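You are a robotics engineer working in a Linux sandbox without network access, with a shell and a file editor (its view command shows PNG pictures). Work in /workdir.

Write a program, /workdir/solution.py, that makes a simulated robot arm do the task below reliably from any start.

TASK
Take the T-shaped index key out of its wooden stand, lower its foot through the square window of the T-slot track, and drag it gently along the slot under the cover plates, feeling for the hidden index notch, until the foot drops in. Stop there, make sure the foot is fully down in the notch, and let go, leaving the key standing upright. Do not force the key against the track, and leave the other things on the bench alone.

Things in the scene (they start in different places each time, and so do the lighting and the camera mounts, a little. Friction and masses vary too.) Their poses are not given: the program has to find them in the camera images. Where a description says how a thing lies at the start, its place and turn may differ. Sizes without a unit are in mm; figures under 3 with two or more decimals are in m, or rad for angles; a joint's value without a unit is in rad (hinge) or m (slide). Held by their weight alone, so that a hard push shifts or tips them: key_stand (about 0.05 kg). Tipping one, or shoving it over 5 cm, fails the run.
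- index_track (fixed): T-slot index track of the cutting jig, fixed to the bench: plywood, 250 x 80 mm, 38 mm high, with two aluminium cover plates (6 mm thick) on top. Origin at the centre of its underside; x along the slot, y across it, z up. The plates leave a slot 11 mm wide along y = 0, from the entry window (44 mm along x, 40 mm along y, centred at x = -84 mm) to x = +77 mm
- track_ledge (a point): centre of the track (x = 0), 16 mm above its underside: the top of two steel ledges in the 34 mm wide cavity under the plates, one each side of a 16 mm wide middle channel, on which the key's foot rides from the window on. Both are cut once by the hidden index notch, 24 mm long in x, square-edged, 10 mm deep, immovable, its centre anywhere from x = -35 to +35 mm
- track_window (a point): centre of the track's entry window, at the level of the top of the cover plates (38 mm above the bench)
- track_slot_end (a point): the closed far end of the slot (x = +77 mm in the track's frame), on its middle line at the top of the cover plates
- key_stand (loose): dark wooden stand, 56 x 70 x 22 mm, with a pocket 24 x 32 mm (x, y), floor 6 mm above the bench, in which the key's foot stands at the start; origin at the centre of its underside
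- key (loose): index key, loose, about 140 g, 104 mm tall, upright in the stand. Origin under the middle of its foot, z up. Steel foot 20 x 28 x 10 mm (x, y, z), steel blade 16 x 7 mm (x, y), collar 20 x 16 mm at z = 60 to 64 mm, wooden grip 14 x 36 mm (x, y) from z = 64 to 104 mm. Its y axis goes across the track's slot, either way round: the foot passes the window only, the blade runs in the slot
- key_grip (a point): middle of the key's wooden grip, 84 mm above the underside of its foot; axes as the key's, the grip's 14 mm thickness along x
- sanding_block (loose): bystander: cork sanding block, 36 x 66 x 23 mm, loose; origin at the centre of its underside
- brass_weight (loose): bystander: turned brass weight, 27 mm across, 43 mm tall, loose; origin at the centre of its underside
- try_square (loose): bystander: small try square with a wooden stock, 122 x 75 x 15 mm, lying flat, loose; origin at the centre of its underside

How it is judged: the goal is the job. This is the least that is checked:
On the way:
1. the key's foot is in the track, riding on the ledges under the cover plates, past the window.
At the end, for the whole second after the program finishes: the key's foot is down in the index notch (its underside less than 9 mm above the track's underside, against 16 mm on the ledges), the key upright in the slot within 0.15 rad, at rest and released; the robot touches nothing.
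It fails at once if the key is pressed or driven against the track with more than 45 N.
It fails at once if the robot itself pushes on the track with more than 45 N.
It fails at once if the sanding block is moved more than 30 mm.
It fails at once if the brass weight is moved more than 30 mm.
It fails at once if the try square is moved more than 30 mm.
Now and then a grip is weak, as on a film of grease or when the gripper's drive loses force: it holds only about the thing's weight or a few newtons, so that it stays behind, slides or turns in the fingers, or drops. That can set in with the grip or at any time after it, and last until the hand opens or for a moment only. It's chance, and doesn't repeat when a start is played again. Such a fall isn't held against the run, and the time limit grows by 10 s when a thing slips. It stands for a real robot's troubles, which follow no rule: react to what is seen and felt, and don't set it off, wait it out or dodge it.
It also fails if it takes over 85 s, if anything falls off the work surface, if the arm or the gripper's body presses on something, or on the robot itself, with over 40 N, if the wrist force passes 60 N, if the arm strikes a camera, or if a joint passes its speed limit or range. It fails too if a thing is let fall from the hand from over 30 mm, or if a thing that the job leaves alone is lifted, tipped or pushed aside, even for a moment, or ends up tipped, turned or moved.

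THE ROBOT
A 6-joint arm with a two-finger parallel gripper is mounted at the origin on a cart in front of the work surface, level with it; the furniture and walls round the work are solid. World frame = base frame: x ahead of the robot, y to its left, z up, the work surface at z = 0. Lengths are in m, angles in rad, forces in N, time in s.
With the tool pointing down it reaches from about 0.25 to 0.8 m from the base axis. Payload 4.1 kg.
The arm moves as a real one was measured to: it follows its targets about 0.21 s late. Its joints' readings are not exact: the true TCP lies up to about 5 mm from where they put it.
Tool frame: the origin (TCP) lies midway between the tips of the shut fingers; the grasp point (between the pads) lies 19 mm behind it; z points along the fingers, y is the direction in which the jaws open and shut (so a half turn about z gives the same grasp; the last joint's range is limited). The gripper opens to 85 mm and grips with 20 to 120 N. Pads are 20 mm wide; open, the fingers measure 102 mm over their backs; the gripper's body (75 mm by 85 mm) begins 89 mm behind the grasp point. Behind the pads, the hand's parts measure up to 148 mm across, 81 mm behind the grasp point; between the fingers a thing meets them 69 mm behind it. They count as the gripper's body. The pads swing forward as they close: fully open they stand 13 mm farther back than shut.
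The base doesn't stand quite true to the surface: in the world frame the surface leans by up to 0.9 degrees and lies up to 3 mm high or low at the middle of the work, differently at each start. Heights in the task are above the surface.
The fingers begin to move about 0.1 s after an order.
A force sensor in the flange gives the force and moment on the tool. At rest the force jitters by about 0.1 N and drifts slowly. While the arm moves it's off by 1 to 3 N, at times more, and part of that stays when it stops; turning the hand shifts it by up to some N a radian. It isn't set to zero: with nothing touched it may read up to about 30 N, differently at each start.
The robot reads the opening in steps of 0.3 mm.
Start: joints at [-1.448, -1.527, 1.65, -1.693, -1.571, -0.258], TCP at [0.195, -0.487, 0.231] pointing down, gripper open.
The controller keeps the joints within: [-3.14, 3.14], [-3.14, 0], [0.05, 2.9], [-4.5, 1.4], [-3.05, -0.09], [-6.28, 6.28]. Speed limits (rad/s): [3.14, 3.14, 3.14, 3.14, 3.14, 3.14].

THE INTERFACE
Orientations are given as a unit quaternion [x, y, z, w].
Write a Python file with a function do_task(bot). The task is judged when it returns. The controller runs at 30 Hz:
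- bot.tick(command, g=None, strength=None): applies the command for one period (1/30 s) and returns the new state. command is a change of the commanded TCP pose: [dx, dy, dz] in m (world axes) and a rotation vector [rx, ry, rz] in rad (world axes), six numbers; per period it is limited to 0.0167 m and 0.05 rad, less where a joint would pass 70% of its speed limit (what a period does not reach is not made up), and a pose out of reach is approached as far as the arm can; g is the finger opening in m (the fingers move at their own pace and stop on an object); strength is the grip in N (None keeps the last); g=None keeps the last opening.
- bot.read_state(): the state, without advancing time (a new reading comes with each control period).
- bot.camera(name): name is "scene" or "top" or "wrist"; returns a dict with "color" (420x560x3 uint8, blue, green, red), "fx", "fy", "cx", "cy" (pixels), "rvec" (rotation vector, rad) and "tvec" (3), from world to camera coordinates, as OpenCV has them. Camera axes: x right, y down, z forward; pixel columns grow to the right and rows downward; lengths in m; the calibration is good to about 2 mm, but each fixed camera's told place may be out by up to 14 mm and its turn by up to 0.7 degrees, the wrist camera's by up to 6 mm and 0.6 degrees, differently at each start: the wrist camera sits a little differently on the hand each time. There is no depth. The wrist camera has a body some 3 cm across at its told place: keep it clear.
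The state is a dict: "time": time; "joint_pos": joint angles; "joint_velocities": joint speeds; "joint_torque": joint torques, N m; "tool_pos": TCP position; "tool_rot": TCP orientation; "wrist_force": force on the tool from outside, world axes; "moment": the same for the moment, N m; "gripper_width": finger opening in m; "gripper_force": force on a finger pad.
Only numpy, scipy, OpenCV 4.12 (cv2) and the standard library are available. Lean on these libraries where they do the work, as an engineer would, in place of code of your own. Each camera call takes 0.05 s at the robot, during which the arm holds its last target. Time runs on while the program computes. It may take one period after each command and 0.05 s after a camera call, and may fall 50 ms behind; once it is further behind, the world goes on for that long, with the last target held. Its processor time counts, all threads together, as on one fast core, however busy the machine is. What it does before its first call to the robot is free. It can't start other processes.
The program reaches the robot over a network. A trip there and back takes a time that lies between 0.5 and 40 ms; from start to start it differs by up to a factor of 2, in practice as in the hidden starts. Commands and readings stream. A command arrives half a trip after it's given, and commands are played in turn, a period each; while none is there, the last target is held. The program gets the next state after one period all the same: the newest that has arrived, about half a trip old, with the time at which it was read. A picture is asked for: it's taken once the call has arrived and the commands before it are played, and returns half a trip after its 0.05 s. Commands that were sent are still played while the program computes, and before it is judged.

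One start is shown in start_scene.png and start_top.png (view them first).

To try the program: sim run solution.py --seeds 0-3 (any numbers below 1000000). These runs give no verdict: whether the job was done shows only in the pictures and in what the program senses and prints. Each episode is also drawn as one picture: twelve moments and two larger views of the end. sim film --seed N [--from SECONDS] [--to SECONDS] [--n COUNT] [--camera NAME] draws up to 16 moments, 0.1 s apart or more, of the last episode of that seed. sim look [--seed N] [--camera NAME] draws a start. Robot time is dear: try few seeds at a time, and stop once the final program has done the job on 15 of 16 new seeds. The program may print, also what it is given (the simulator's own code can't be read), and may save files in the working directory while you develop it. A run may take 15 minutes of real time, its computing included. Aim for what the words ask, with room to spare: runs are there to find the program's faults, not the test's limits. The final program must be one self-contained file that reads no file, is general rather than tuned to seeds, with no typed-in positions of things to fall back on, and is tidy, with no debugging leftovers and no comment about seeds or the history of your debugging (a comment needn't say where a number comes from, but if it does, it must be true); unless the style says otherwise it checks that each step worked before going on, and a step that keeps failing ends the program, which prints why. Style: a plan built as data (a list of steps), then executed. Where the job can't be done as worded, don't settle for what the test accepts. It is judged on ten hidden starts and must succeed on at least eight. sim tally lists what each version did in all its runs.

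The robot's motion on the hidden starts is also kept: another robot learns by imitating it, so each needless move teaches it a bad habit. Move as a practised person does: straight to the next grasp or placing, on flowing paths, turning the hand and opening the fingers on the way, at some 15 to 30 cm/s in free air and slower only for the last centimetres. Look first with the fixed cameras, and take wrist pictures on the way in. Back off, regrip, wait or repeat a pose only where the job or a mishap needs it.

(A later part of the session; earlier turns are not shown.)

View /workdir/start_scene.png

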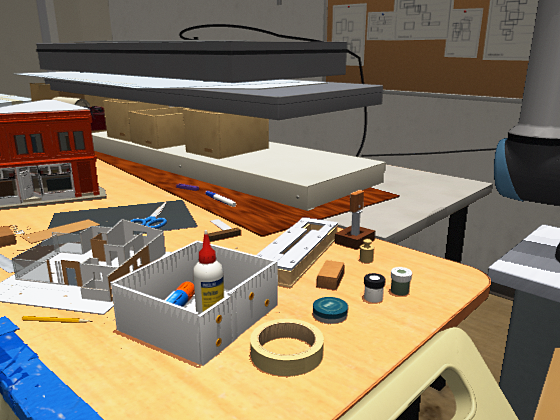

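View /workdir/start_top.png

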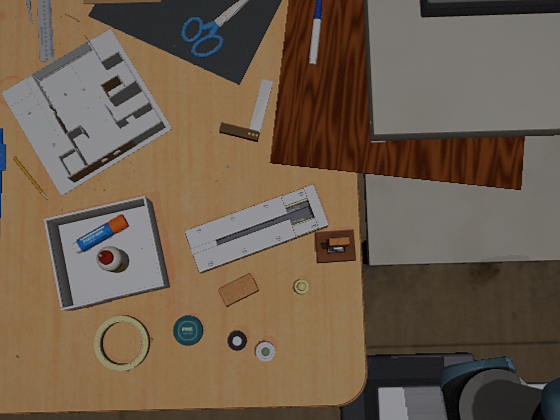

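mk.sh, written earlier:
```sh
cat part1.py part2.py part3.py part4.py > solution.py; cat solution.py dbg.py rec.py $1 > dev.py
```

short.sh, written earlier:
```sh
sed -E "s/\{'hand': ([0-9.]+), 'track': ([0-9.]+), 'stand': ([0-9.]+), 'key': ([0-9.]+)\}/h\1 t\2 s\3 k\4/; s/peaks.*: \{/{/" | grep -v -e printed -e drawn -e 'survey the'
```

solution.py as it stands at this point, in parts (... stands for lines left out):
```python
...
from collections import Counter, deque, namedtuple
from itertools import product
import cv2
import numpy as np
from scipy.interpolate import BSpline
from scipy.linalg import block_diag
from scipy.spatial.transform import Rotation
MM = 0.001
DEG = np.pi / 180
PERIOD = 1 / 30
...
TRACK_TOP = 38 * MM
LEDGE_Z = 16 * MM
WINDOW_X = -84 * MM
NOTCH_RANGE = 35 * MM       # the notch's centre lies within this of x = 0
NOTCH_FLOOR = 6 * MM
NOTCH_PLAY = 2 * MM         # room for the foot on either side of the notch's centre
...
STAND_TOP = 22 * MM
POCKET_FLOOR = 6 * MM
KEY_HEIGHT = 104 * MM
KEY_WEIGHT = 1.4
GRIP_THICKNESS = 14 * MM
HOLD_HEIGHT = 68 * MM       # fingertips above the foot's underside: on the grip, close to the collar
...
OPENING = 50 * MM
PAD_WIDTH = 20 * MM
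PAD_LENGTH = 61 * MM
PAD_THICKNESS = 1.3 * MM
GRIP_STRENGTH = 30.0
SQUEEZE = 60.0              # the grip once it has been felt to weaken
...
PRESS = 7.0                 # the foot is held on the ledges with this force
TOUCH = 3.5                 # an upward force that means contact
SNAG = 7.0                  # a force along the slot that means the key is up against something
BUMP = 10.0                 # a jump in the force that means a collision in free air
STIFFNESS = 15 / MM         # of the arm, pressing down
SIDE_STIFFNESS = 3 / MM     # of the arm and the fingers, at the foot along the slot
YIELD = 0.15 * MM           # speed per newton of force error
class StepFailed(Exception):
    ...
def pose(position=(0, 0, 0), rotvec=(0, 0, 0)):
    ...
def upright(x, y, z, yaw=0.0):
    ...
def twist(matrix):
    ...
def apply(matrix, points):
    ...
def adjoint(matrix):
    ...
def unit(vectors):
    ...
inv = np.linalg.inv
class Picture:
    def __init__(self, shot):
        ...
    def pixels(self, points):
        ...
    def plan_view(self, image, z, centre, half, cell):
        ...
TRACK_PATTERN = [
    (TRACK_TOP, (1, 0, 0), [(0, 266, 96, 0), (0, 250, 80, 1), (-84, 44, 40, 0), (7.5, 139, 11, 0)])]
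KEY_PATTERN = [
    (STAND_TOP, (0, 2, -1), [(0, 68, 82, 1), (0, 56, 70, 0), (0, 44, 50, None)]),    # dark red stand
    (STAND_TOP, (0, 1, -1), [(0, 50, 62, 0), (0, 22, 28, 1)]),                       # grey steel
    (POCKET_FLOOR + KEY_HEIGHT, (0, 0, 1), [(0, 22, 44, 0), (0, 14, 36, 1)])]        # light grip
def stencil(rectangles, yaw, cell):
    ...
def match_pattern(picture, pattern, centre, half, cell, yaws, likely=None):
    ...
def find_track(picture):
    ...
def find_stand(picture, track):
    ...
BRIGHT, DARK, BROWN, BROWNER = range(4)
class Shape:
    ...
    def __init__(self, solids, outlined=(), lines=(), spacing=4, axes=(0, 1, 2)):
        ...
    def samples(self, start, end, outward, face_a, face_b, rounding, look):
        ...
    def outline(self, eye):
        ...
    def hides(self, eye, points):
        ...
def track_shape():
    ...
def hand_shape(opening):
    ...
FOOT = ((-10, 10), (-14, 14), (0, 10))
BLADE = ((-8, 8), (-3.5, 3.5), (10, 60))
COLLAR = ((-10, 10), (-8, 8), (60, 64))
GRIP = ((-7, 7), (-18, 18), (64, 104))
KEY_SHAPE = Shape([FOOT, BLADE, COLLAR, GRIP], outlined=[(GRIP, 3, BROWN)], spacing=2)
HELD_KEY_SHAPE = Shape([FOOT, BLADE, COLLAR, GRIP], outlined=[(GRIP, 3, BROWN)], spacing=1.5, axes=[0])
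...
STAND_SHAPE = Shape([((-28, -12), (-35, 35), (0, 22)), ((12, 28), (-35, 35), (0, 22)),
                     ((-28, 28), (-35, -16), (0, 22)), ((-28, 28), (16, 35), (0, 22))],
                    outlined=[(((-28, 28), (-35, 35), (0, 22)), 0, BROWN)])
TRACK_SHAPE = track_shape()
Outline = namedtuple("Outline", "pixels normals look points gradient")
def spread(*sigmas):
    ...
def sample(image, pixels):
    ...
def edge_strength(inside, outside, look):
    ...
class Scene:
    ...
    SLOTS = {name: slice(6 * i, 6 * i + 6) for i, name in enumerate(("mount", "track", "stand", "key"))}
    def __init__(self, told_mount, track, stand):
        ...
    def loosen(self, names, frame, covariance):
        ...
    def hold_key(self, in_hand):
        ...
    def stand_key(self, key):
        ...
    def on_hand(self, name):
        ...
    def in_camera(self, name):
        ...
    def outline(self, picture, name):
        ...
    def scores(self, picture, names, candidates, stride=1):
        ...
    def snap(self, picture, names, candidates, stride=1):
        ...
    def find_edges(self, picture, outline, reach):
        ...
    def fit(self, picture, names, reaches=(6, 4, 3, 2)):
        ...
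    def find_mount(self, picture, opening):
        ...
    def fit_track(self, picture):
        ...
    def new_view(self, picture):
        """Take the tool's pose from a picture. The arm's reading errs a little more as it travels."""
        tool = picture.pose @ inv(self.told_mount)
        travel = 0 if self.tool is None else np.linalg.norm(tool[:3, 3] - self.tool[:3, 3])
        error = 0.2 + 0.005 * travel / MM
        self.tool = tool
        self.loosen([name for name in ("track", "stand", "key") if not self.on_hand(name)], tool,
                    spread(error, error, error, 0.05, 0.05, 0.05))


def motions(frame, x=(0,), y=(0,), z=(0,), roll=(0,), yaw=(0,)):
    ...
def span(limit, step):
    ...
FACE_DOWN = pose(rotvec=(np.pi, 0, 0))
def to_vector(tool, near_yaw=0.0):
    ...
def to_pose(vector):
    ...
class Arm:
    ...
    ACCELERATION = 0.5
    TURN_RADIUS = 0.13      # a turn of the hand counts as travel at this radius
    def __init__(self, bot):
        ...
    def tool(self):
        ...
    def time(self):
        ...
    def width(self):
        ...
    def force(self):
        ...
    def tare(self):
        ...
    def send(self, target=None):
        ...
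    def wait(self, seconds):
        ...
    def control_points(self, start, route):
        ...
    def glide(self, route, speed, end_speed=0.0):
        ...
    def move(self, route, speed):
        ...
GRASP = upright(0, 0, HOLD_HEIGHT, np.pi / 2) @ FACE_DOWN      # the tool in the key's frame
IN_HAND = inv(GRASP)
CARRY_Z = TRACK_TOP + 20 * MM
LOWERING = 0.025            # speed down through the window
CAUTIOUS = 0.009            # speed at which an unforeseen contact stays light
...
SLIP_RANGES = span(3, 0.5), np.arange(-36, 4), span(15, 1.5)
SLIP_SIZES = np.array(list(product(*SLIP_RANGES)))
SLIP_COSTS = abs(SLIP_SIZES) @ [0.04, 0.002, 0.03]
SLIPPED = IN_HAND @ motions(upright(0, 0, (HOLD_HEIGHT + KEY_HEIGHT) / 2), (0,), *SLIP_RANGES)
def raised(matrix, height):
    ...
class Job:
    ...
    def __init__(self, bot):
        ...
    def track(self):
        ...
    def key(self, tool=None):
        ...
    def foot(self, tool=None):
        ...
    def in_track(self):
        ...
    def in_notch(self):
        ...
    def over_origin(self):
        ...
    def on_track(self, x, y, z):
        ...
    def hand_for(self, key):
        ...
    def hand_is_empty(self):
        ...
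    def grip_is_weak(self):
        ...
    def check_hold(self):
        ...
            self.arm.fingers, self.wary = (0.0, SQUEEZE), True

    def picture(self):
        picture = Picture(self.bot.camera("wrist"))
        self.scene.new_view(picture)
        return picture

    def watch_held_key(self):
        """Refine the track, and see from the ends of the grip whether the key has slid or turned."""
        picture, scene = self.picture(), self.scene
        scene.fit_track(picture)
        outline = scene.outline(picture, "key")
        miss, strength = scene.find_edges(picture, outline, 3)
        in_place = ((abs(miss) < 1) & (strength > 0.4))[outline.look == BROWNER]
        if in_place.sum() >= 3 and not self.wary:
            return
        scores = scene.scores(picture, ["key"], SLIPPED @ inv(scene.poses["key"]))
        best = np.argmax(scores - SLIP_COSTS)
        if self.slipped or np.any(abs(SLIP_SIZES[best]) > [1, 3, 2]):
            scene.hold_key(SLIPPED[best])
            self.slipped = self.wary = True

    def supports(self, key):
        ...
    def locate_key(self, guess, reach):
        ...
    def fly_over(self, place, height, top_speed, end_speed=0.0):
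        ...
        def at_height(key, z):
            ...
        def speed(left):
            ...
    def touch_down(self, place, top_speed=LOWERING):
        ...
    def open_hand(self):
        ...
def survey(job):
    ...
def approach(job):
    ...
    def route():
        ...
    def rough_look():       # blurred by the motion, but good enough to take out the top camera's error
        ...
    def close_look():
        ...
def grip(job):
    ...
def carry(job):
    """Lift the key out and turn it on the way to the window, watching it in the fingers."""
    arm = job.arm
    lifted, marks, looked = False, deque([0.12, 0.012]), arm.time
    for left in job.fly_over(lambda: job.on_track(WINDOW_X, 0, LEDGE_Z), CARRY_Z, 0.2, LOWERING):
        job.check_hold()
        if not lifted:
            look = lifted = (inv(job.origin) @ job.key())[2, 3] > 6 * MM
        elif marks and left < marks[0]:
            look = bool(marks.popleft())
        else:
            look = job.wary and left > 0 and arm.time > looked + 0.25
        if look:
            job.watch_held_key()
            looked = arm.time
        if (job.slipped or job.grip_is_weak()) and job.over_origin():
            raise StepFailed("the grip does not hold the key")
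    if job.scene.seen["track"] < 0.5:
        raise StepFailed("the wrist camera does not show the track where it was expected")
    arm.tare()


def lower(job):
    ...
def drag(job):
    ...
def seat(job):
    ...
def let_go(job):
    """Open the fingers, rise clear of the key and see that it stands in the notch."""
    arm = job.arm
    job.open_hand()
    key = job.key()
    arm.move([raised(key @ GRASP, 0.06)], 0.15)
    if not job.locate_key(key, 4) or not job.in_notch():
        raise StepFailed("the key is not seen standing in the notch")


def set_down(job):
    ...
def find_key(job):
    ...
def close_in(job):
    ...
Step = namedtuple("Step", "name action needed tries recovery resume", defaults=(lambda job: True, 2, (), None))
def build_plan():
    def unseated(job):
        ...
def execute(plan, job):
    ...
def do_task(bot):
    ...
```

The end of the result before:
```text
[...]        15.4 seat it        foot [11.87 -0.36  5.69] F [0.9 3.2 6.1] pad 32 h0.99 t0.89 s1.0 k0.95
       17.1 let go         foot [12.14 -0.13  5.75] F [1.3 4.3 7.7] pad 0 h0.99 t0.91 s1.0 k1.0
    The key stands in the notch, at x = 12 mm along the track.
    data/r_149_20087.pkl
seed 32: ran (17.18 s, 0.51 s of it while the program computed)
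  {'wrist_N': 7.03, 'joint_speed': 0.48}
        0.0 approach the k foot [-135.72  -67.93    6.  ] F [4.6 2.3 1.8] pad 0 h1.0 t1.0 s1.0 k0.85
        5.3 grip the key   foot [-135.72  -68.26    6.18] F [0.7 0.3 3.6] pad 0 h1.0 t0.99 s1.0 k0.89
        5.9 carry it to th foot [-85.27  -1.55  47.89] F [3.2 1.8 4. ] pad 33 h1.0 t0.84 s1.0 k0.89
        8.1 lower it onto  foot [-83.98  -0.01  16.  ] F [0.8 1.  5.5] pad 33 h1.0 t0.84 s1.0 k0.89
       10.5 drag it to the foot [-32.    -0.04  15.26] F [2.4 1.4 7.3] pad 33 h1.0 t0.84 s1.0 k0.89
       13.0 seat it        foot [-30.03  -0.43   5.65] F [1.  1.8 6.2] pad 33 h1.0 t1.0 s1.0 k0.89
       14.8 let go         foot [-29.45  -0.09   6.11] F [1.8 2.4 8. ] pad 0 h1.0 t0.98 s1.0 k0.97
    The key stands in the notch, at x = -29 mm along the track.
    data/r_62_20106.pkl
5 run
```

```bash
cd /workdir; python3 - <<'E'
s=open('part4.py').read()
s=s.replace('''    def watch_held_key(self):
        """Refine the track, and see from the ends of the grip whether the key has slid or turned."""
        picture, scene = self.picture(), self.scene
        scene.fit_track(picture)
''','''    def watch_held_key(self):
        """See from the ends of the grip whether the key has slid or turned; returns the picture."""
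        picture, scene = self.picture(), self.scene
''')
s=s.replace('''        if in_place.sum() >= 3 and not self.wary:
            return
        scores = scene.scores(picture, ["key"], SLIPPED @ inv(scene.poses["key"]))
        best = np.argmax(scores - SLIP_COSTS)
        if self.slipped or np.any(abs(SLIP_SIZES[best]) > [1, 3, 2]):
            scene.hold_key(SLIPPED[best])
            self.slipped = self.wary = True
''','''        if in_place.sum() < 3 or self.wary:
            scores = scene.scores(picture, ["key"], SLIPPED @ inv(scene.poses["key"]))
            best = np.argmax(scores - SLIP_COSTS)
            if self.slipped or np.any(abs(SLIP_SIZES[best]) > [1, 3, 2]):
                scene.hold_key(SLIPPED[best])
                self.slipped = self.wary = True
        return picture
''')
a=s.index('    lifted, marks, looked');b=s.index('    if job.scene.seen["track"] < 0.5')
s=s[:a]+'''    looked = None
    for left in job.fly_over(lambda: job.on_track(WINDOW_X, 0, LEDGE_Z), CARRY_Z, 0.2, LOWERING):
        job.check_hold()
        if looked is None:
            look = (inv(job.origin) @ job.key())[2, 3] > 6 * MM
        else:
            look = left > 15 * MM and arm.time > looked + (0.25 if job.wary else 0.7)
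        if look:
            job.watch_held_key()
            looked = arm.time
        if (job.slipped or job.grip_is_weak()) and job.over_origin():
            raise StepFailed("the grip does not hold the key")
    job.scene.fit_track(job.watch_held_key())       # only now is the hand slow enough for a sharp picture
'''+s[b:]
s=s.replace('''    arm.move([raised(key @ GRASP, 0.06)], 0.15)
''','''    arm.move([raised(key @ GRASP, 0.055)], 0.2)
    arm.wait(0.25)
''')
open('part4.py','w').write(s)
s=open('part2.py').read()
s=s.replace("0.2 + 0.005 * travel","0.2 + 0.015 * travel").replace("The arm's reading errs a little more as it travels.","The further it has come, the less the old views count.")
open('part2.py','w').write(s)
E
sh mk.sh; sim run dev.py --seeds 29-30 | sh short.sh; sed -n '1,60p;/^# -* arm/,$p' solution.py
```

```text
seed 29: ran (18.66 s, 0.33 s of it while the program computed)
  {'wrist_N': 6.08, 'joint_speed': 0.39}
        0.0 approach the k foot [-138.24   89.68    6.01] F [ 4.9 11.2  1.7] pad 0 h1.0 t1.0 s1.0 k0.95
        5.0 grip the key   foot [-138.18   89.79    6.19] F [1.3 1.2 2.7] pad 0 h1.0 t1.0 s1.0 k0.95
        5.5 carry it to th foot [-86.25   3.68  48.97] F [3.9 4.1 1.9] pad 33 h1.0 t0.99 s1.0 k0.95
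        7.4 lower it onto  foot [-83.99  -0.07  16.  ] F [1.  1.1 5.4] pad 33 h1.0 t0.99 s1.0 k0.95
        9.8 drag it to the foot [-5.43 -0.24 14.99] F [2.4 1.6 7.4] pad 33 h1.0 t0.99 s1.0 k0.95
       14.2 seat it        foot [-3.87 -0.01  5.34] F [1.3 2.  5.5] pad 33 h1.0 t0.99 s1.0 k0.95
       16.0 let go         foot [-2.24 -0.07  6.01] F [1.6 2.5 7.4] pad 0 h1.0 t0.89 s1.0 k1.0
    The key stands in the notch, at x = -2 mm along the track.
    data/r_104_20170.pkl
seed 30: ran (19.34 s, 0.36 s of it while the program computed)
  {'wrist_N': 7.48, 'joint_speed': 0.42}
        0.0 approach the k foot [-97.23  86.37   6.01] F [4.7 3.2 2.2] pad 0 h1.0 t1.0 s0.99 k0.72
        5.0 grip the key   foot [-97.47  86.13   6.15] F [0.3 0.6 3.9] pad 0 h1.0 t0.92 s0.99 k0.87
        5.5 carry it to th foot [-84.97   3.81  49.09] F [2.7 2.2 2. ] pad 36 h1.0 t0.94 s0.99 k0.87
        7.4 lower it onto  foot [-84.    -0.09  16.  ] F [1.1 1.1 5.2] pad 36 h1.0 t0.94 s0.99 k0.87
        9.8 drag it to the foot [ 3.81 -0.13 15.2 ] F [1.8 1.7 7.6] pad 36 h1.0 t0.94 s0.99 k0.87
       14.9 seat it        foot [ 5.38 -0.14  5.66] F [0.8 1.8 6.5] pad 36 h1.0 t0.94 s0.99 k0.87
       16.7 let go         foot [ 6.4  -0.54  5.99] F [0.5 2.4 8.4] pad 0 h1.0 t0.96 s0.99 k0.97
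    The key stands in the notch, at x = 6 mm along the track.
    data/r_35_20169.pkl
2 run
"""Move the index key from its stand into the T-slot track and feel it into the index notch.

The top camera finds the track and the key roughly. Wrist pictures taken on the way refine them,
together with the wrist camera's own mount and the way the key sits in the fingers. Inside the
track the arm goes by the wrist force. The job itself is the list of steps in build_plan().
Units are m, rad, N and s.
"""
from collections import Counter, deque, namedtuple
from itertools import product

import cv2
import numpy as np
from scipy.interpolate import BSpline
from scipy.linalg import block_diag
from scipy.spatial.transform import Rotation

MM = 0.001
DEG = np.pi / 180
PERIOD = 1 / 30

# The track, in its own frame.
TRACK_TOP = 38 * MM
LEDGE_Z = 16 * MM
WINDOW_X = -84 * MM
NOTCH_RANGE = 35 * MM       # the notch's centre lies within this of x = 0
NOTCH_FLOOR = 6 * MM
NOTCH_PLAY = 2 * MM         # room for the foot on either side of the notch's centre

# The stand and the key.
STAND_TOP = 22 * MM
POCKET_FLOOR = 6 * MM
KEY_HEIGHT = 104 * MM
KEY_WEIGHT = 1.4
GRIP_THICKNESS = 14 * MM
HOLD_HEIGHT = 68 * MM       # fingertips above the foot's underside: on the grip, close to the collar

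# The hand.
OPENING = 50 * MM
PAD_WIDTH = 20 * MM
PAD_LENGTH = 61 * MM
PAD_THICKNESS = 1.3 * MM
GRIP_STRENGTH = 30.0
SQUEEZE = 60.0              # the grip once it has been felt to weaken

# Feeling along the track.
PRESS = 7.0                 # the foot is held on the ledges with this force
TOUCH = 3.5                 # an upward force that means contact
SNAG = 7.0                  # a force along the slot that means the key is up against something
BUMP = 10.0                 # a jump in the force that means a collision in free air
STIFFNESS = 15 / MM         # of the arm, pressing down
SIDE_STIFFNESS = 3 / MM     # of the arm and the fingers, at the foot along the slot
YIELD = 0.15 * MM           # speed per newton of force error


class StepFailed(Exception):
    """A step did not have its effect; the message says what was found instead."""


# --------------------------------------------------------------------------- poses

# --------------------------------------------------------------------------- arm

FACE_DOWN = pose(rotvec=(np.pi, 0, 0))


def to_vector(tool, near_yaw=0.0):
    """A tool pose as position, two tilts and a yaw; the yaw lies within half a turn of near_yaw."""
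    angles = Rotation.from_matrix((tool @ FACE_DOWN)[:3, :3]).as_euler("zyx")
    yaw = near_yaw + (angles[0] - near_yaw + np.pi) % (2 * np.pi) - np.pi
    return np.r_[tool[:3, 3], angles[2], angles[1], yaw]


def to_pose(vector):
    return pose(vector[:3], Rotation.from_euler("zyx", vector[:2:-1]).as_rotvec()) @ FACE_DOWN


class Arm:
    """Keeps the commanded tool pose and moves it along smooth paths."""

    ACCELERATION = 0.5
    TURN_RADIUS = 0.13      # a turn of the hand counts as travel at this radius

    def __init__(self, bot):
        self.bot = bot
        self.state = bot.read_state()
        self.target = self.tool
        self.forces = deque([self.state["wrist_force"]], maxlen=6)
        self.zero = self.forces[0].copy()
        self.fingers = (None, None)

    @property
    def tool(self):
        return pose(self.state["tool_pos"], Rotation.from_quat(self.state["tool_rot"]).as_rotvec())

    @property
    def time(self):
        return self.state["time"]

    @property
    def width(self):
        return self.state["gripper_width"]

    @property
    def force(self):
        return self.forces[-1] - self.zero

    def tare(self):
        self.zero = np.mean(self.forces, 0)

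    def send(self, target=None):
        """One control period toward a tool pose, or at the last one."""
        target = self.target if target is None else target
        shift = target[:3, 3] - self.target[:3, 3]
        turn = Rotation.from_matrix(target[:3, :3] @ self.target[:3, :3].T).as_rotvec()
        share = 1 / max(1, np.linalg.norm(shift) / 0.016, np.linalg.norm(turn) / 0.048)
        self.state = self.bot.tick(np.r_[shift, turn] * share, *self.fingers)
        self.forces.append(self.state["wrist_force"])
        position = self.target[:3, 3] + shift * share
        self.target = pose(rotvec=turn * share) @ self.target
        self.target[:3, 3] = position

    def wait(self, seconds):
        for _ in range(round(seconds / PERIOD)):
            self.send()

    def control_points(self, start, route):
        points = [start]
        for tool in route:
            points.append(to_vector(tool, points[-1][5]))
        return np.array(points)

    def glide(self, route, speed, end_speed=0.0):
        """Flow along a spline past the poses that route() lists, ending at the last.

        The route is asked for again each period and the path eases over to it, so the goal can be
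        corrected under way. Speed is a function of the distance left, which is yielded after
        each period.
        """
        start = to_vector(self.target)
        points = self.control_points(start, route())
        degree = min(2, len(points) - 1)
        knots = np.r_[[0] * degree, np.linspace(0, 1, len(points) - degree + 1), [1] * degree]
        grid = np.linspace(0, 1, 400)
        weights = np.repeat([1, self.TURN_RADIUS], 3)
        path = BSpline(knots, points, degree)(grid) * weights
        lengths = np.r_[0, np.cumsum(np.linalg.norm(np.diff(path, axis=0), axis=1))]
        gone, left, pace = 0.0, lengths[-1], 0.0
        change = 0.0
        while left > 0 or np.abs(change).max() > MM:
            braking = np.sqrt(end_speed ** 2 + 1.6 * self.ACCELERATION * left)
            pace = min(speed(left), pace + self.ACCELERATION * PERIOD, braking)
            gone = min(gone + pace * PERIOD, lengths[-1])
            left = lengths[-1] - gone
            change = (self.control_points(start, route()) - points) * weights
            points += 0.3 * change / weights
            self.send(to_pose(BSpline(knots, points, degree)(np.interp(gone, lengths, grid))))
            if min(np.linalg.norm(self.forces[-1] - self.forces[0]), np.linalg.norm(self.force)) > BUMP:
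                self.send(self.tool)
                self.wait(0.3)
                raise StepFailed("the hand or the key ran into something")
            yield left

    def move(self, route, speed):
        for _ in self.glide(lambda: route, lambda left: speed):
            pass


# --------------------------------------------------------------------------- the job

GRASP = upright(0, 0, HOLD_HEIGHT, np.pi / 2) @ FACE_DOWN      # the tool in the key's frame
IN_HAND = inv(GRASP)
CARRY_Z = TRACK_TOP + 20 * MM
LOWERING = 0.025            # speed down through the window
CAUTIOUS = 0.009            # speed at which an unforeseen contact stays light

# The ways the key can move between the pads (mm sideways, mm up, degrees) and how unlikely each is.
SLIP_RANGES = span(3, 0.5), np.arange(-36, 4), span(15, 1.5)
SLIP_SIZES = np.array(list(product(*SLIP_RANGES)))
SLIP_COSTS = abs(SLIP_SIZES) @ [0.04, 0.002, 0.03]
SLIPPED = IN_HAND @ motions(upright(0, 0, (HOLD_HEIGHT + KEY_HEIGHT) / 2), (0,), *SLIP_RANGES)


def raised(matrix, height):
    return upright(0, 0, height) @ matrix


class Job:
    """What the steps share, and the small skills that several of them use."""

    def __init__(self, bot):
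        self.bot = bot
        self.arm = Arm(bot)
        self.scene = None
        self.origin = None      # where the key stood when it was gripped
        self.slipped = False    # it has been seen to move in the fingers since
        self.wary = False       # something has been felt that may have moved it
        self.direction = 1      # of the search along the slot
        self.notch_x = None

    @property
    def track(self):
        return self.scene.poses["track"]

    def key(self, tool=None):
        """The key's pose in the world; if it is held, with the tool at the given or the present pose."""
        if not self.scene.held:
            return self.scene.poses["key"]
        return (self.arm.tool if tool is None else tool) @ self.scene.poses["key"]

    def foot(self, tool=None):
        """The middle of the foot's underside in the track's frame."""
        return (inv(self.track) @ self.key(tool))[:3, 3]

    def in_track(self):
        x, y, z = self.foot()
        return -0.106 < x < 0.077 and abs(y) < 6 * MM and z < LEDGE_Z + 5 * MM

    def in_notch(self):
        return self.in_track() and self.foot()[2] < NOTCH_FLOOR + 3 * MM

    def over_origin(self):
        """Whether the hand is still right above the place where it took the key."""
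        return np.linalg.norm((inv(self.origin) @ self.arm.target)[:2, 3]) < 4 * MM

    def on_track(self, x, y, z):
        """A pose of the key on the track, lined up with it by the smaller turn."""
        along = (inv(self.track) @ self.key())[0, 0] >= 0
        return self.track @ upright(x, y, z, 0 if along else np.pi)

    def hand_for(self, key):
        return key @ inv(self.scene.poses["key"])

    def hand_is_empty(self):
        return self.arm.width < GRIP_THICKNESS / 2

    def grip_is_weak(self):
        return self.arm.state["gripper_force"] < 0.65 * GRIP_STRENGTH

    def check_hold(self):
        if self.hand_is_empty():
            raise StepFailed("the key has slipped out of the fingers")
        if self.arm.width > GRIP_THICKNESS + 4 * MM:
            raise StepFailed("the key has twisted the fingers open")
        if self.grip_is_weak():
            self.arm.fingers, self.wary = (0.0, SQUEEZE), True

    def picture(self):
        picture = Picture(self.bot.camera("wrist"))
        self.scene.new_view(picture)
        return picture

    def watch_held_key(self):
        """See from the ends of the grip whether the key has slid or turned; returns the picture."""
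        picture, scene = self.picture(), self.scene
        outline = scene.outline(picture, "key")
        miss, strength = scene.find_edges(picture, outline, 3)
        in_place = ((abs(miss) < 1) & (strength > 0.4))[outline.look == BROWNER]
        if in_place.sum() < 3 or self.wary:
            scores = scene.scores(picture, ["key"], SLIPPED @ inv(scene.poses["key"]))
            best = np.argmax(scores - SLIP_COSTS)
            if self.slipped or np.any(abs(SLIP_SIZES[best]) > [1, 3, 2]):
                scene.hold_key(SLIPPED[best])
                self.slipped = self.wary = True
        return picture

    def supports(self, key):
        """The heights at which a key could stand at this place."""
        x, y = (inv(self.track) @ key)[:2, 3] / MM
        if abs(x) < 125 and abs(y) < 40:
            on_ledges = abs(y) < 5 and -100 < x < 72
            return [TRACK_TOP] + [LEDGE_Z] * int(on_ledges) + [NOTCH_FLOOR] * int(on_ledges and abs(x) < 42)
        x, y = abs((inv(self.scene.poses["stand"]) @ key)[:2, 3]) / MM
        if x < 28 and y < 35:
            return [STAND_TOP] + [POCKET_FLOOR] * int(x < 8 and y < 8)
        return [0.0]

    def locate_key(self, guess, reach):
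        """Look for the key standing within reach (mm, and degrees of turn) of a guessed pose."""
        picture, scene = self.picture(), self.scene
        scene.fit_track(picture)
        local = inv(self.track) @ guess
        yaw = np.arctan2(local[1, 0], local[0, 0])
        around = motions(guess, span(reach, reach / 4), span(reach, reach / 4)) @ guess
        found = [(0.0, guess)]
        for height in set().union(*map(self.supports, around)):
            key = self.track @ upright(*local[:2, 3], height, yaw)
            shifts = motions(key, span(reach, 1), span(reach, 1))
            for turn in span(reach, 4):
                scene.stand_key(key @ upright(0, 0, 0, turn * DEG))
                score = scene.snap(picture, ["key"], shifts, stride=2)
                if height in self.supports(scene.poses["key"]):
                    found.append((score, scene.poses["key"]))
        scene.stand_key(max(found, key=lambda match: match[0])[1])
        scene.fit(picture, ["key"], (4, 3, 2))
        return scene.seen["key"] > 0.6

    def fly_over(self, place, height, top_speed, end_speed=0.0):
        """Lift the foot to a height and bring it over a place(), just above the level of the cover plates."""
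        start = self.key(self.arm.target)
        halfway_up = (self.foot(self.arm.target)[2] + height) / 2

        def at_height(key, z):
            return self.hand_for(raised(key, z - (inv(self.track) @ key)[2, 3]))

        def speed(left):
            return min(top_speed, CAUTIOUS + 1.0 * left if self.wary else LOWERING + 2.5 * left)

        return self.arm.glide(lambda: [at_height(start, halfway_up), at_height(start, height),
                                       at_height(place(), height), at_height(place(), TRACK_TOP + 5 * MM)],
                              speed, end_speed)

    def touch_down(self, place, top_speed=LOWERING):
        """Lower the foot to a place until it bears; returns how far above the place that was, or None."""
        arm = self.arm
        offset = twist(inv(place) @ self.key(arm.target))
        while arm.force[2] < TOUCH:
            if offset[2] < -4 * MM:
                return None
            speed = min(CAUTIOUS if self.wary else top_speed, 0.004 + 1.6 * max(offset[2] - 2 * MM, 0))
            height = offset[2] - speed * PERIOD
            offset *= 0.8
            offset[2] = height
            arm.send(self.hand_for(place @ pose(offset[:3], offset[3:])))
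            self.check_hold()
        arm.send(raised(arm.target, arm.tool[2, 3] - arm.target[2, 3] - PRESS / STIFFNESS))
        return (inv(place) @ self.key())[2, 3]

    def open_hand(self):
        """Take the load off the key and open the fingers until they are clear of it."""
        arm = self.arm
        self.scene.stand_key(self.key())
        arm.fingers = (OPENING, GRIP_STRENGTH)
        arm.send(arm.tool)
        for _ in range(30):
            if arm.width > OPENING - 15 * MM:
                return
            arm.send()
        raise StepFailed("the fingers do not open")


# --------------------------------------------------------------------------- steps

def survey(job):
    """Find the track and the stand from above, and see how the wrist camera sits on the hand."""
    top, wrist = Picture(job.bot.camera("top")), Picture(job.bot.camera("wrist"))
    track = find_track(top)
    stand = find_stand(top, track)
    if (inv(stand) @ track)[1, 3] < 0:      # of the two grasps, take the one with the camera over the track
        stand = stand @ upright(0, 0, 0, np.pi)
    job.scene = Scene(inv(job.arm.tool) @ wrist.pose, track, stand)
    job.scene.find_mount(wrist, job.arm.width)


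def approach(job):
    """Sweep over to the key and down astride its grip, correcting from two wrist pictures."""
    arm, scene = job.arm, job.scene
    things = ["track", "stand", "key"]
    start = to_vector(arm.target)
    yaw = np.arctan2(*(job.key() @ GRASP)[1::-1, 0])

    def route():
        grasp = job.key() @ GRASP
        above = to_vector(raised(grasp, 0.14), yaw)
        return [*(to_pose(start + share * (above - start)) for share in (0.4, 0.8, 1)), raised(grasp, 0.05), grasp]

    def rough_look():       # blurred by the motion, but good enough to take out the top camera's error
        scene.snap(job.picture(), things, motions(scene.poses["stand"], span(34, 2), span(34, 2)), stride=2)

    def close_look():
        picture = job.picture()
        scene.fit(picture, ["hand"])
        scene.snap(picture, things, motions(scene.poses["stand"], span(8, 1), span(8, 1)), stride=3)
        scene.snap(picture, things[1:], motions(scene.poses["stand"], span(5, 1), span(5, 1), yaw=span(8, 2)), stride=3)
        scene.fit(picture, things)
        if min(scene.seen["key"], scene.seen["hand"]) < 0.5:
            raise StepFailed("the wrist camera does not show the key and the fingers where they were expected")

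    arm.fingers = (OPENING, GRIP_STRENGTH)
    looks = deque([(0.115, rough_look), (0.055, close_look)])
    for left in arm.glide(route, lambda left: min(0.3, 0.025 + 1.7 * left)):
        if looks and left < looks[0][0]:
            looks.popleft()[1]()


def grip(job):
    """See that the grip is between the pads, while the arm catches up, and close them on it."""
    arm, scene = job.arm, job.scene
    picture = job.picture()
    scene.fit_track(picture)
    scene.fit(picture, ["key"], (4, 3, 2))
    grasp = job.key() @ GRASP
    if scene.seen["key"] < 0.5 or np.linalg.norm(grasp[:3, 3] - arm.target[:3, 3]) > 4 * MM:
        raise StepFailed("the fingers are not in place on the grip")
    arm.fingers = (0.0, GRIP_STRENGTH)
    arm.send(grasp)
    arm.wait(0.2)
    arm.tare()
    arm.zero[2] -= KEY_WEIGHT
    for _ in range(30):
        arm.send()
        if not job.grip_is_weak():
            break
    arm.wait(0.1)
    job.origin = job.key()
    job.slipped = job.wary = False
    scene.hold_key(IN_HAND)
    job.check_hold()
    if job.grip_is_weak():
        raise StepFailed("the grip is weak")


def carry(job):
    """Lift the key out and turn it on the way to the window, watching it in the fingers."""
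    arm = job.arm
    looked = None
    for left in job.fly_over(lambda: job.on_track(WINDOW_X, 0, LEDGE_Z), CARRY_Z, 0.2, LOWERING):
        job.check_hold()
        if looked is None:
            look = (inv(job.origin) @ job.key())[2, 3] > 6 * MM
        else:
            look = left > 15 * MM and arm.time > looked + (0.25 if job.wary else 0.7)
        if look:
            job.watch_held_key()
            looked = arm.time
        if (job.slipped or job.grip_is_weak()) and job.over_origin():
            raise StepFailed("the grip does not hold the key")
    job.scene.fit_track(job.watch_held_key())       # only now is the hand slow enough for a sharp picture
    if job.scene.seen["track"] < 0.5:
        raise StepFailed("the wrist camera does not show the track where it was expected")
    arm.tare()


def lower(job):
    """Put the foot on the ledges: through the window, or where it is if it is in the track already."""
    x = WINDOW_X
    if job.in_track():
        x, _, z = job.foot(job.arm.target)
        job.arm.move([job.hand_for(job.on_track(x, 0, z))], CAUTIOUS)
    height = job.touch_down(job.on_track(x, 0, LEDGE_Z))
    if height is None:
        raise StepFailed("the ledges were not felt")
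    if height > 3 * MM:
        if not job.slipped:
            job.watch_held_key()
            if job.slipped:     # it was lined up, so it has slid down ahead of the hand and is on the ledges
                job.scene.hold_key(IN_HAND @ upright(0, 0, -height))
        raise StepFailed(f"the foot was stopped {height / MM:.0f} mm above the ledges")
    if job.slipped or job.grip_is_weak():
        raise StepFailed("the key is not firm in the fingers")
    job.scene.hold_key(job.scene.poses["key"] @ upright(0, 0, -height))     # touch is truer than sight


def drag(job):
    """Slide the foot along the ledges under a light press until their support is gone."""
    arm, way = job.arm, job.direction
    foot, speed = job.foot(arm.target), 0.0
    notch_reach = NOTCH_RANGE + NOTCH_PLAY + 3 * MM
    while way * foot[0] < notch_reach + 3 * MM:
        to_range = max(-notch_reach - way * foot[0], 0)
        speed = min(speed + 0.1 * PERIOD, 0.014 + 2 * to_range, 0.03)
        along, across, up = arm.force @ job.track[:3, :3]
        sideways = across - np.clip(across, -2, 2)
        foot += np.array([way * speed, 2 * YIELD * sideways, YIELD * (up - PRESS)]) * PERIOD
        arm.send(job.hand_for(job.on_track(*foot)))
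        job.check_hold()

        along, across, up = arm.force @ job.track[:3, :3]
        x = job.foot()[0]
        if abs(x) < notch_reach and up < 0.35 * PRESS:
            job.notch_x = x + way * (NOTCH_PLAY - speed * PERIOD)
            return
        if way * along < -SNAG and abs(x) < notch_reach + SNAG / SIDE_STIFFNESS:     # the notch's far wall
            job.notch_x = x - way * (NOTCH_PLAY + SNAG / SIDE_STIFFNESS)
            return
        if way * along < -SNAG or max(abs(across), up) > 3 * PRESS:
            arm.send(arm.tool)
            raise StepFailed(f"the key snags in the track at x = {x / MM:.0f} mm")
    job.direction = -way
    raise StepFailed("no notch was felt along the slot")


def seat(job):
    """Press the foot down to the notch's floor and make sure by eye that the key went with the hand."""
    x, y, _ = job.foot(job.arm.target)
    height = job.touch_down(job.on_track(x if job.notch_x is None else job.notch_x, y, NOTCH_FLOOR), CAUTIOUS)
    job.watch_held_key()
    if height is None or not job.in_notch():
        raise StepFailed(f"the foot is not seated: it stands {job.foot()[2] / MM:.0f} mm up")


def let_go(job):
    """Open the fingers, rise clear of the key and see that it stands in the notch."""
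    arm = job.arm
    job.open_hand()
    key = job.key()
    arm.move([raised(key @ GRASP, 0.055)], 0.2)
    arm.wait(0.25)
    if not job.locate_key(key, 4) or not job.in_notch():
        raise StepFailed("the key is not seen standing in the notch")


def set_down(job):
    """After a mishap, give a key that is still in the hand something flat to stand on."""
    arm = job.arm
    if not job.scene.held or job.hand_is_empty():
        return
    arm.wait(0.25)
    job.wary = True
    if not job.in_track():
        job.watch_held_key()
    if job.in_track():
        x, y, z = job.foot()
        if x > WINDOW_X + 5 * MM and not job.in_notch():       # away from what stopped it, and from the notch's brink
            back = max(x - job.direction * 16 * MM, WINDOW_X)
            arm.move([job.hand_for(job.on_track(back, y, z))], 0.02)
            arm.wait(0.2)
    elif job.over_origin():
        if (inv(job.origin) @ job.key())[2, 3] > 2 * MM:
            arm.tare()
            job.touch_down(job.origin)
    else:
        plates = job.on_track(WINDOW_X + 40 * MM, 0, TRACK_TOP)
        for _ in job.fly_over(lambda: plates, CARRY_Z + 15 * MM, 0.06):
            job.check_hold()
        arm.tare()
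        job.touch_down(plates)


def find_key(job):
    """Open the hand and look for the key: first between the fingers, then from higher up."""
    arm = job.arm
    job.open_hand()
    guess = job.key()
    arm.wait(0.2)
    if job.locate_key(guess, 8):
        return
    clear = TRACK_TOP + KEY_HEIGHT + 10 * MM - (inv(job.track) @ arm.target)[2, 3]
    arm.move([raised(arm.target, max(clear, 0))], 0.15)
    arm.wait(0.3)
    if not job.locate_key(guess, 32):
        job.scene.stand_key(guess)
        raise StepFailed("no upright key is to be seen; it may have fallen over")


def close_in(job):
    """Bring the open fingers astride the grip again, over its top if they are not beside it."""
    arm = job.arm
    grasp = job.key() @ GRASP
    route = [raised(grasp, (arm.target[2, 3] - grasp[2, 3]) / 2), grasp]
    if np.linalg.norm((inv(grasp) @ arm.target)[:2, 3]) > 10 * MM:
        above = raised(grasp, 0.06)
        route = [raised(arm.target, max(above[2, 3] - arm.target[2, 3], 0)), above, raised(grasp, 0.04), grasp]
    for _ in arm.glide(lambda: route, lambda left: min(0.15, 0.025 + 1.7 * left)):
        pass


# --------------------------------------------------------------------------- plan

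# A step is skipped unless needed(job). When it fails, its recovery steps are run and the plan
# goes on from the step named by resume (by default the same one), until its tries are used up.
Step = namedtuple("Step", "name action needed tries recovery resume", defaults=(lambda job: True, 2, (), None))


def build_plan():
    def unseated(job):
        return not job.in_notch()

    find_again = [Step("find the key again", find_key),
                  Step("close in on the key", close_in, unseated)]
    regrip = [Step("set the key down", set_down), *find_again]
    return [
        Step("survey the bench", survey),
        Step("approach the key", approach, recovery=find_again, resume="grip the key"),
        Step("grip the key", grip, unseated, tries=4, recovery=find_again),
        Step("carry it to the window", carry, lambda job: not job.in_track(), 4, regrip, "grip the key"),
        Step("lower it onto the ledges", lower, unseated, 4, regrip, "grip the key"),
        Step("drag it to the notch", drag, unseated, 4, regrip, "grip the key"),
        Step("seat it", seat, lambda job: job.scene.held, tries=6, resume="drag it to the notch"),
        Step("let go", let_go, recovery=find_again, resume="grip the key"),
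    ]


def execute(plan, job):
    names = [step.name for step in plan]
    queue, failures = deque(plan), Counter()
    while queue:
        step = queue.popleft()
        try:
            if step.needed(job):
                step.action(job)
        except StepFailed as reason:
            failures[step.name] += 1
            if failures[step.name] >= step.tries:
                print(f"Giving up: could not {step.name}: {reason}.")
                return
            print(f"Could not {step.name}: {reason}. Trying again.")
            if step.name in names:
                queue = deque([*step.recovery, *plan[names.index(step.resume or step.name):]])
            else:
                queue.appendleft(step)
    print(f"The key stands in the notch, at x = {job.foot()[0] / MM:.0f} mm along the track.")


def do_task(bot):
    cv2.setNumThreads(1)
    execute(build_plan(), Job(bot))
```

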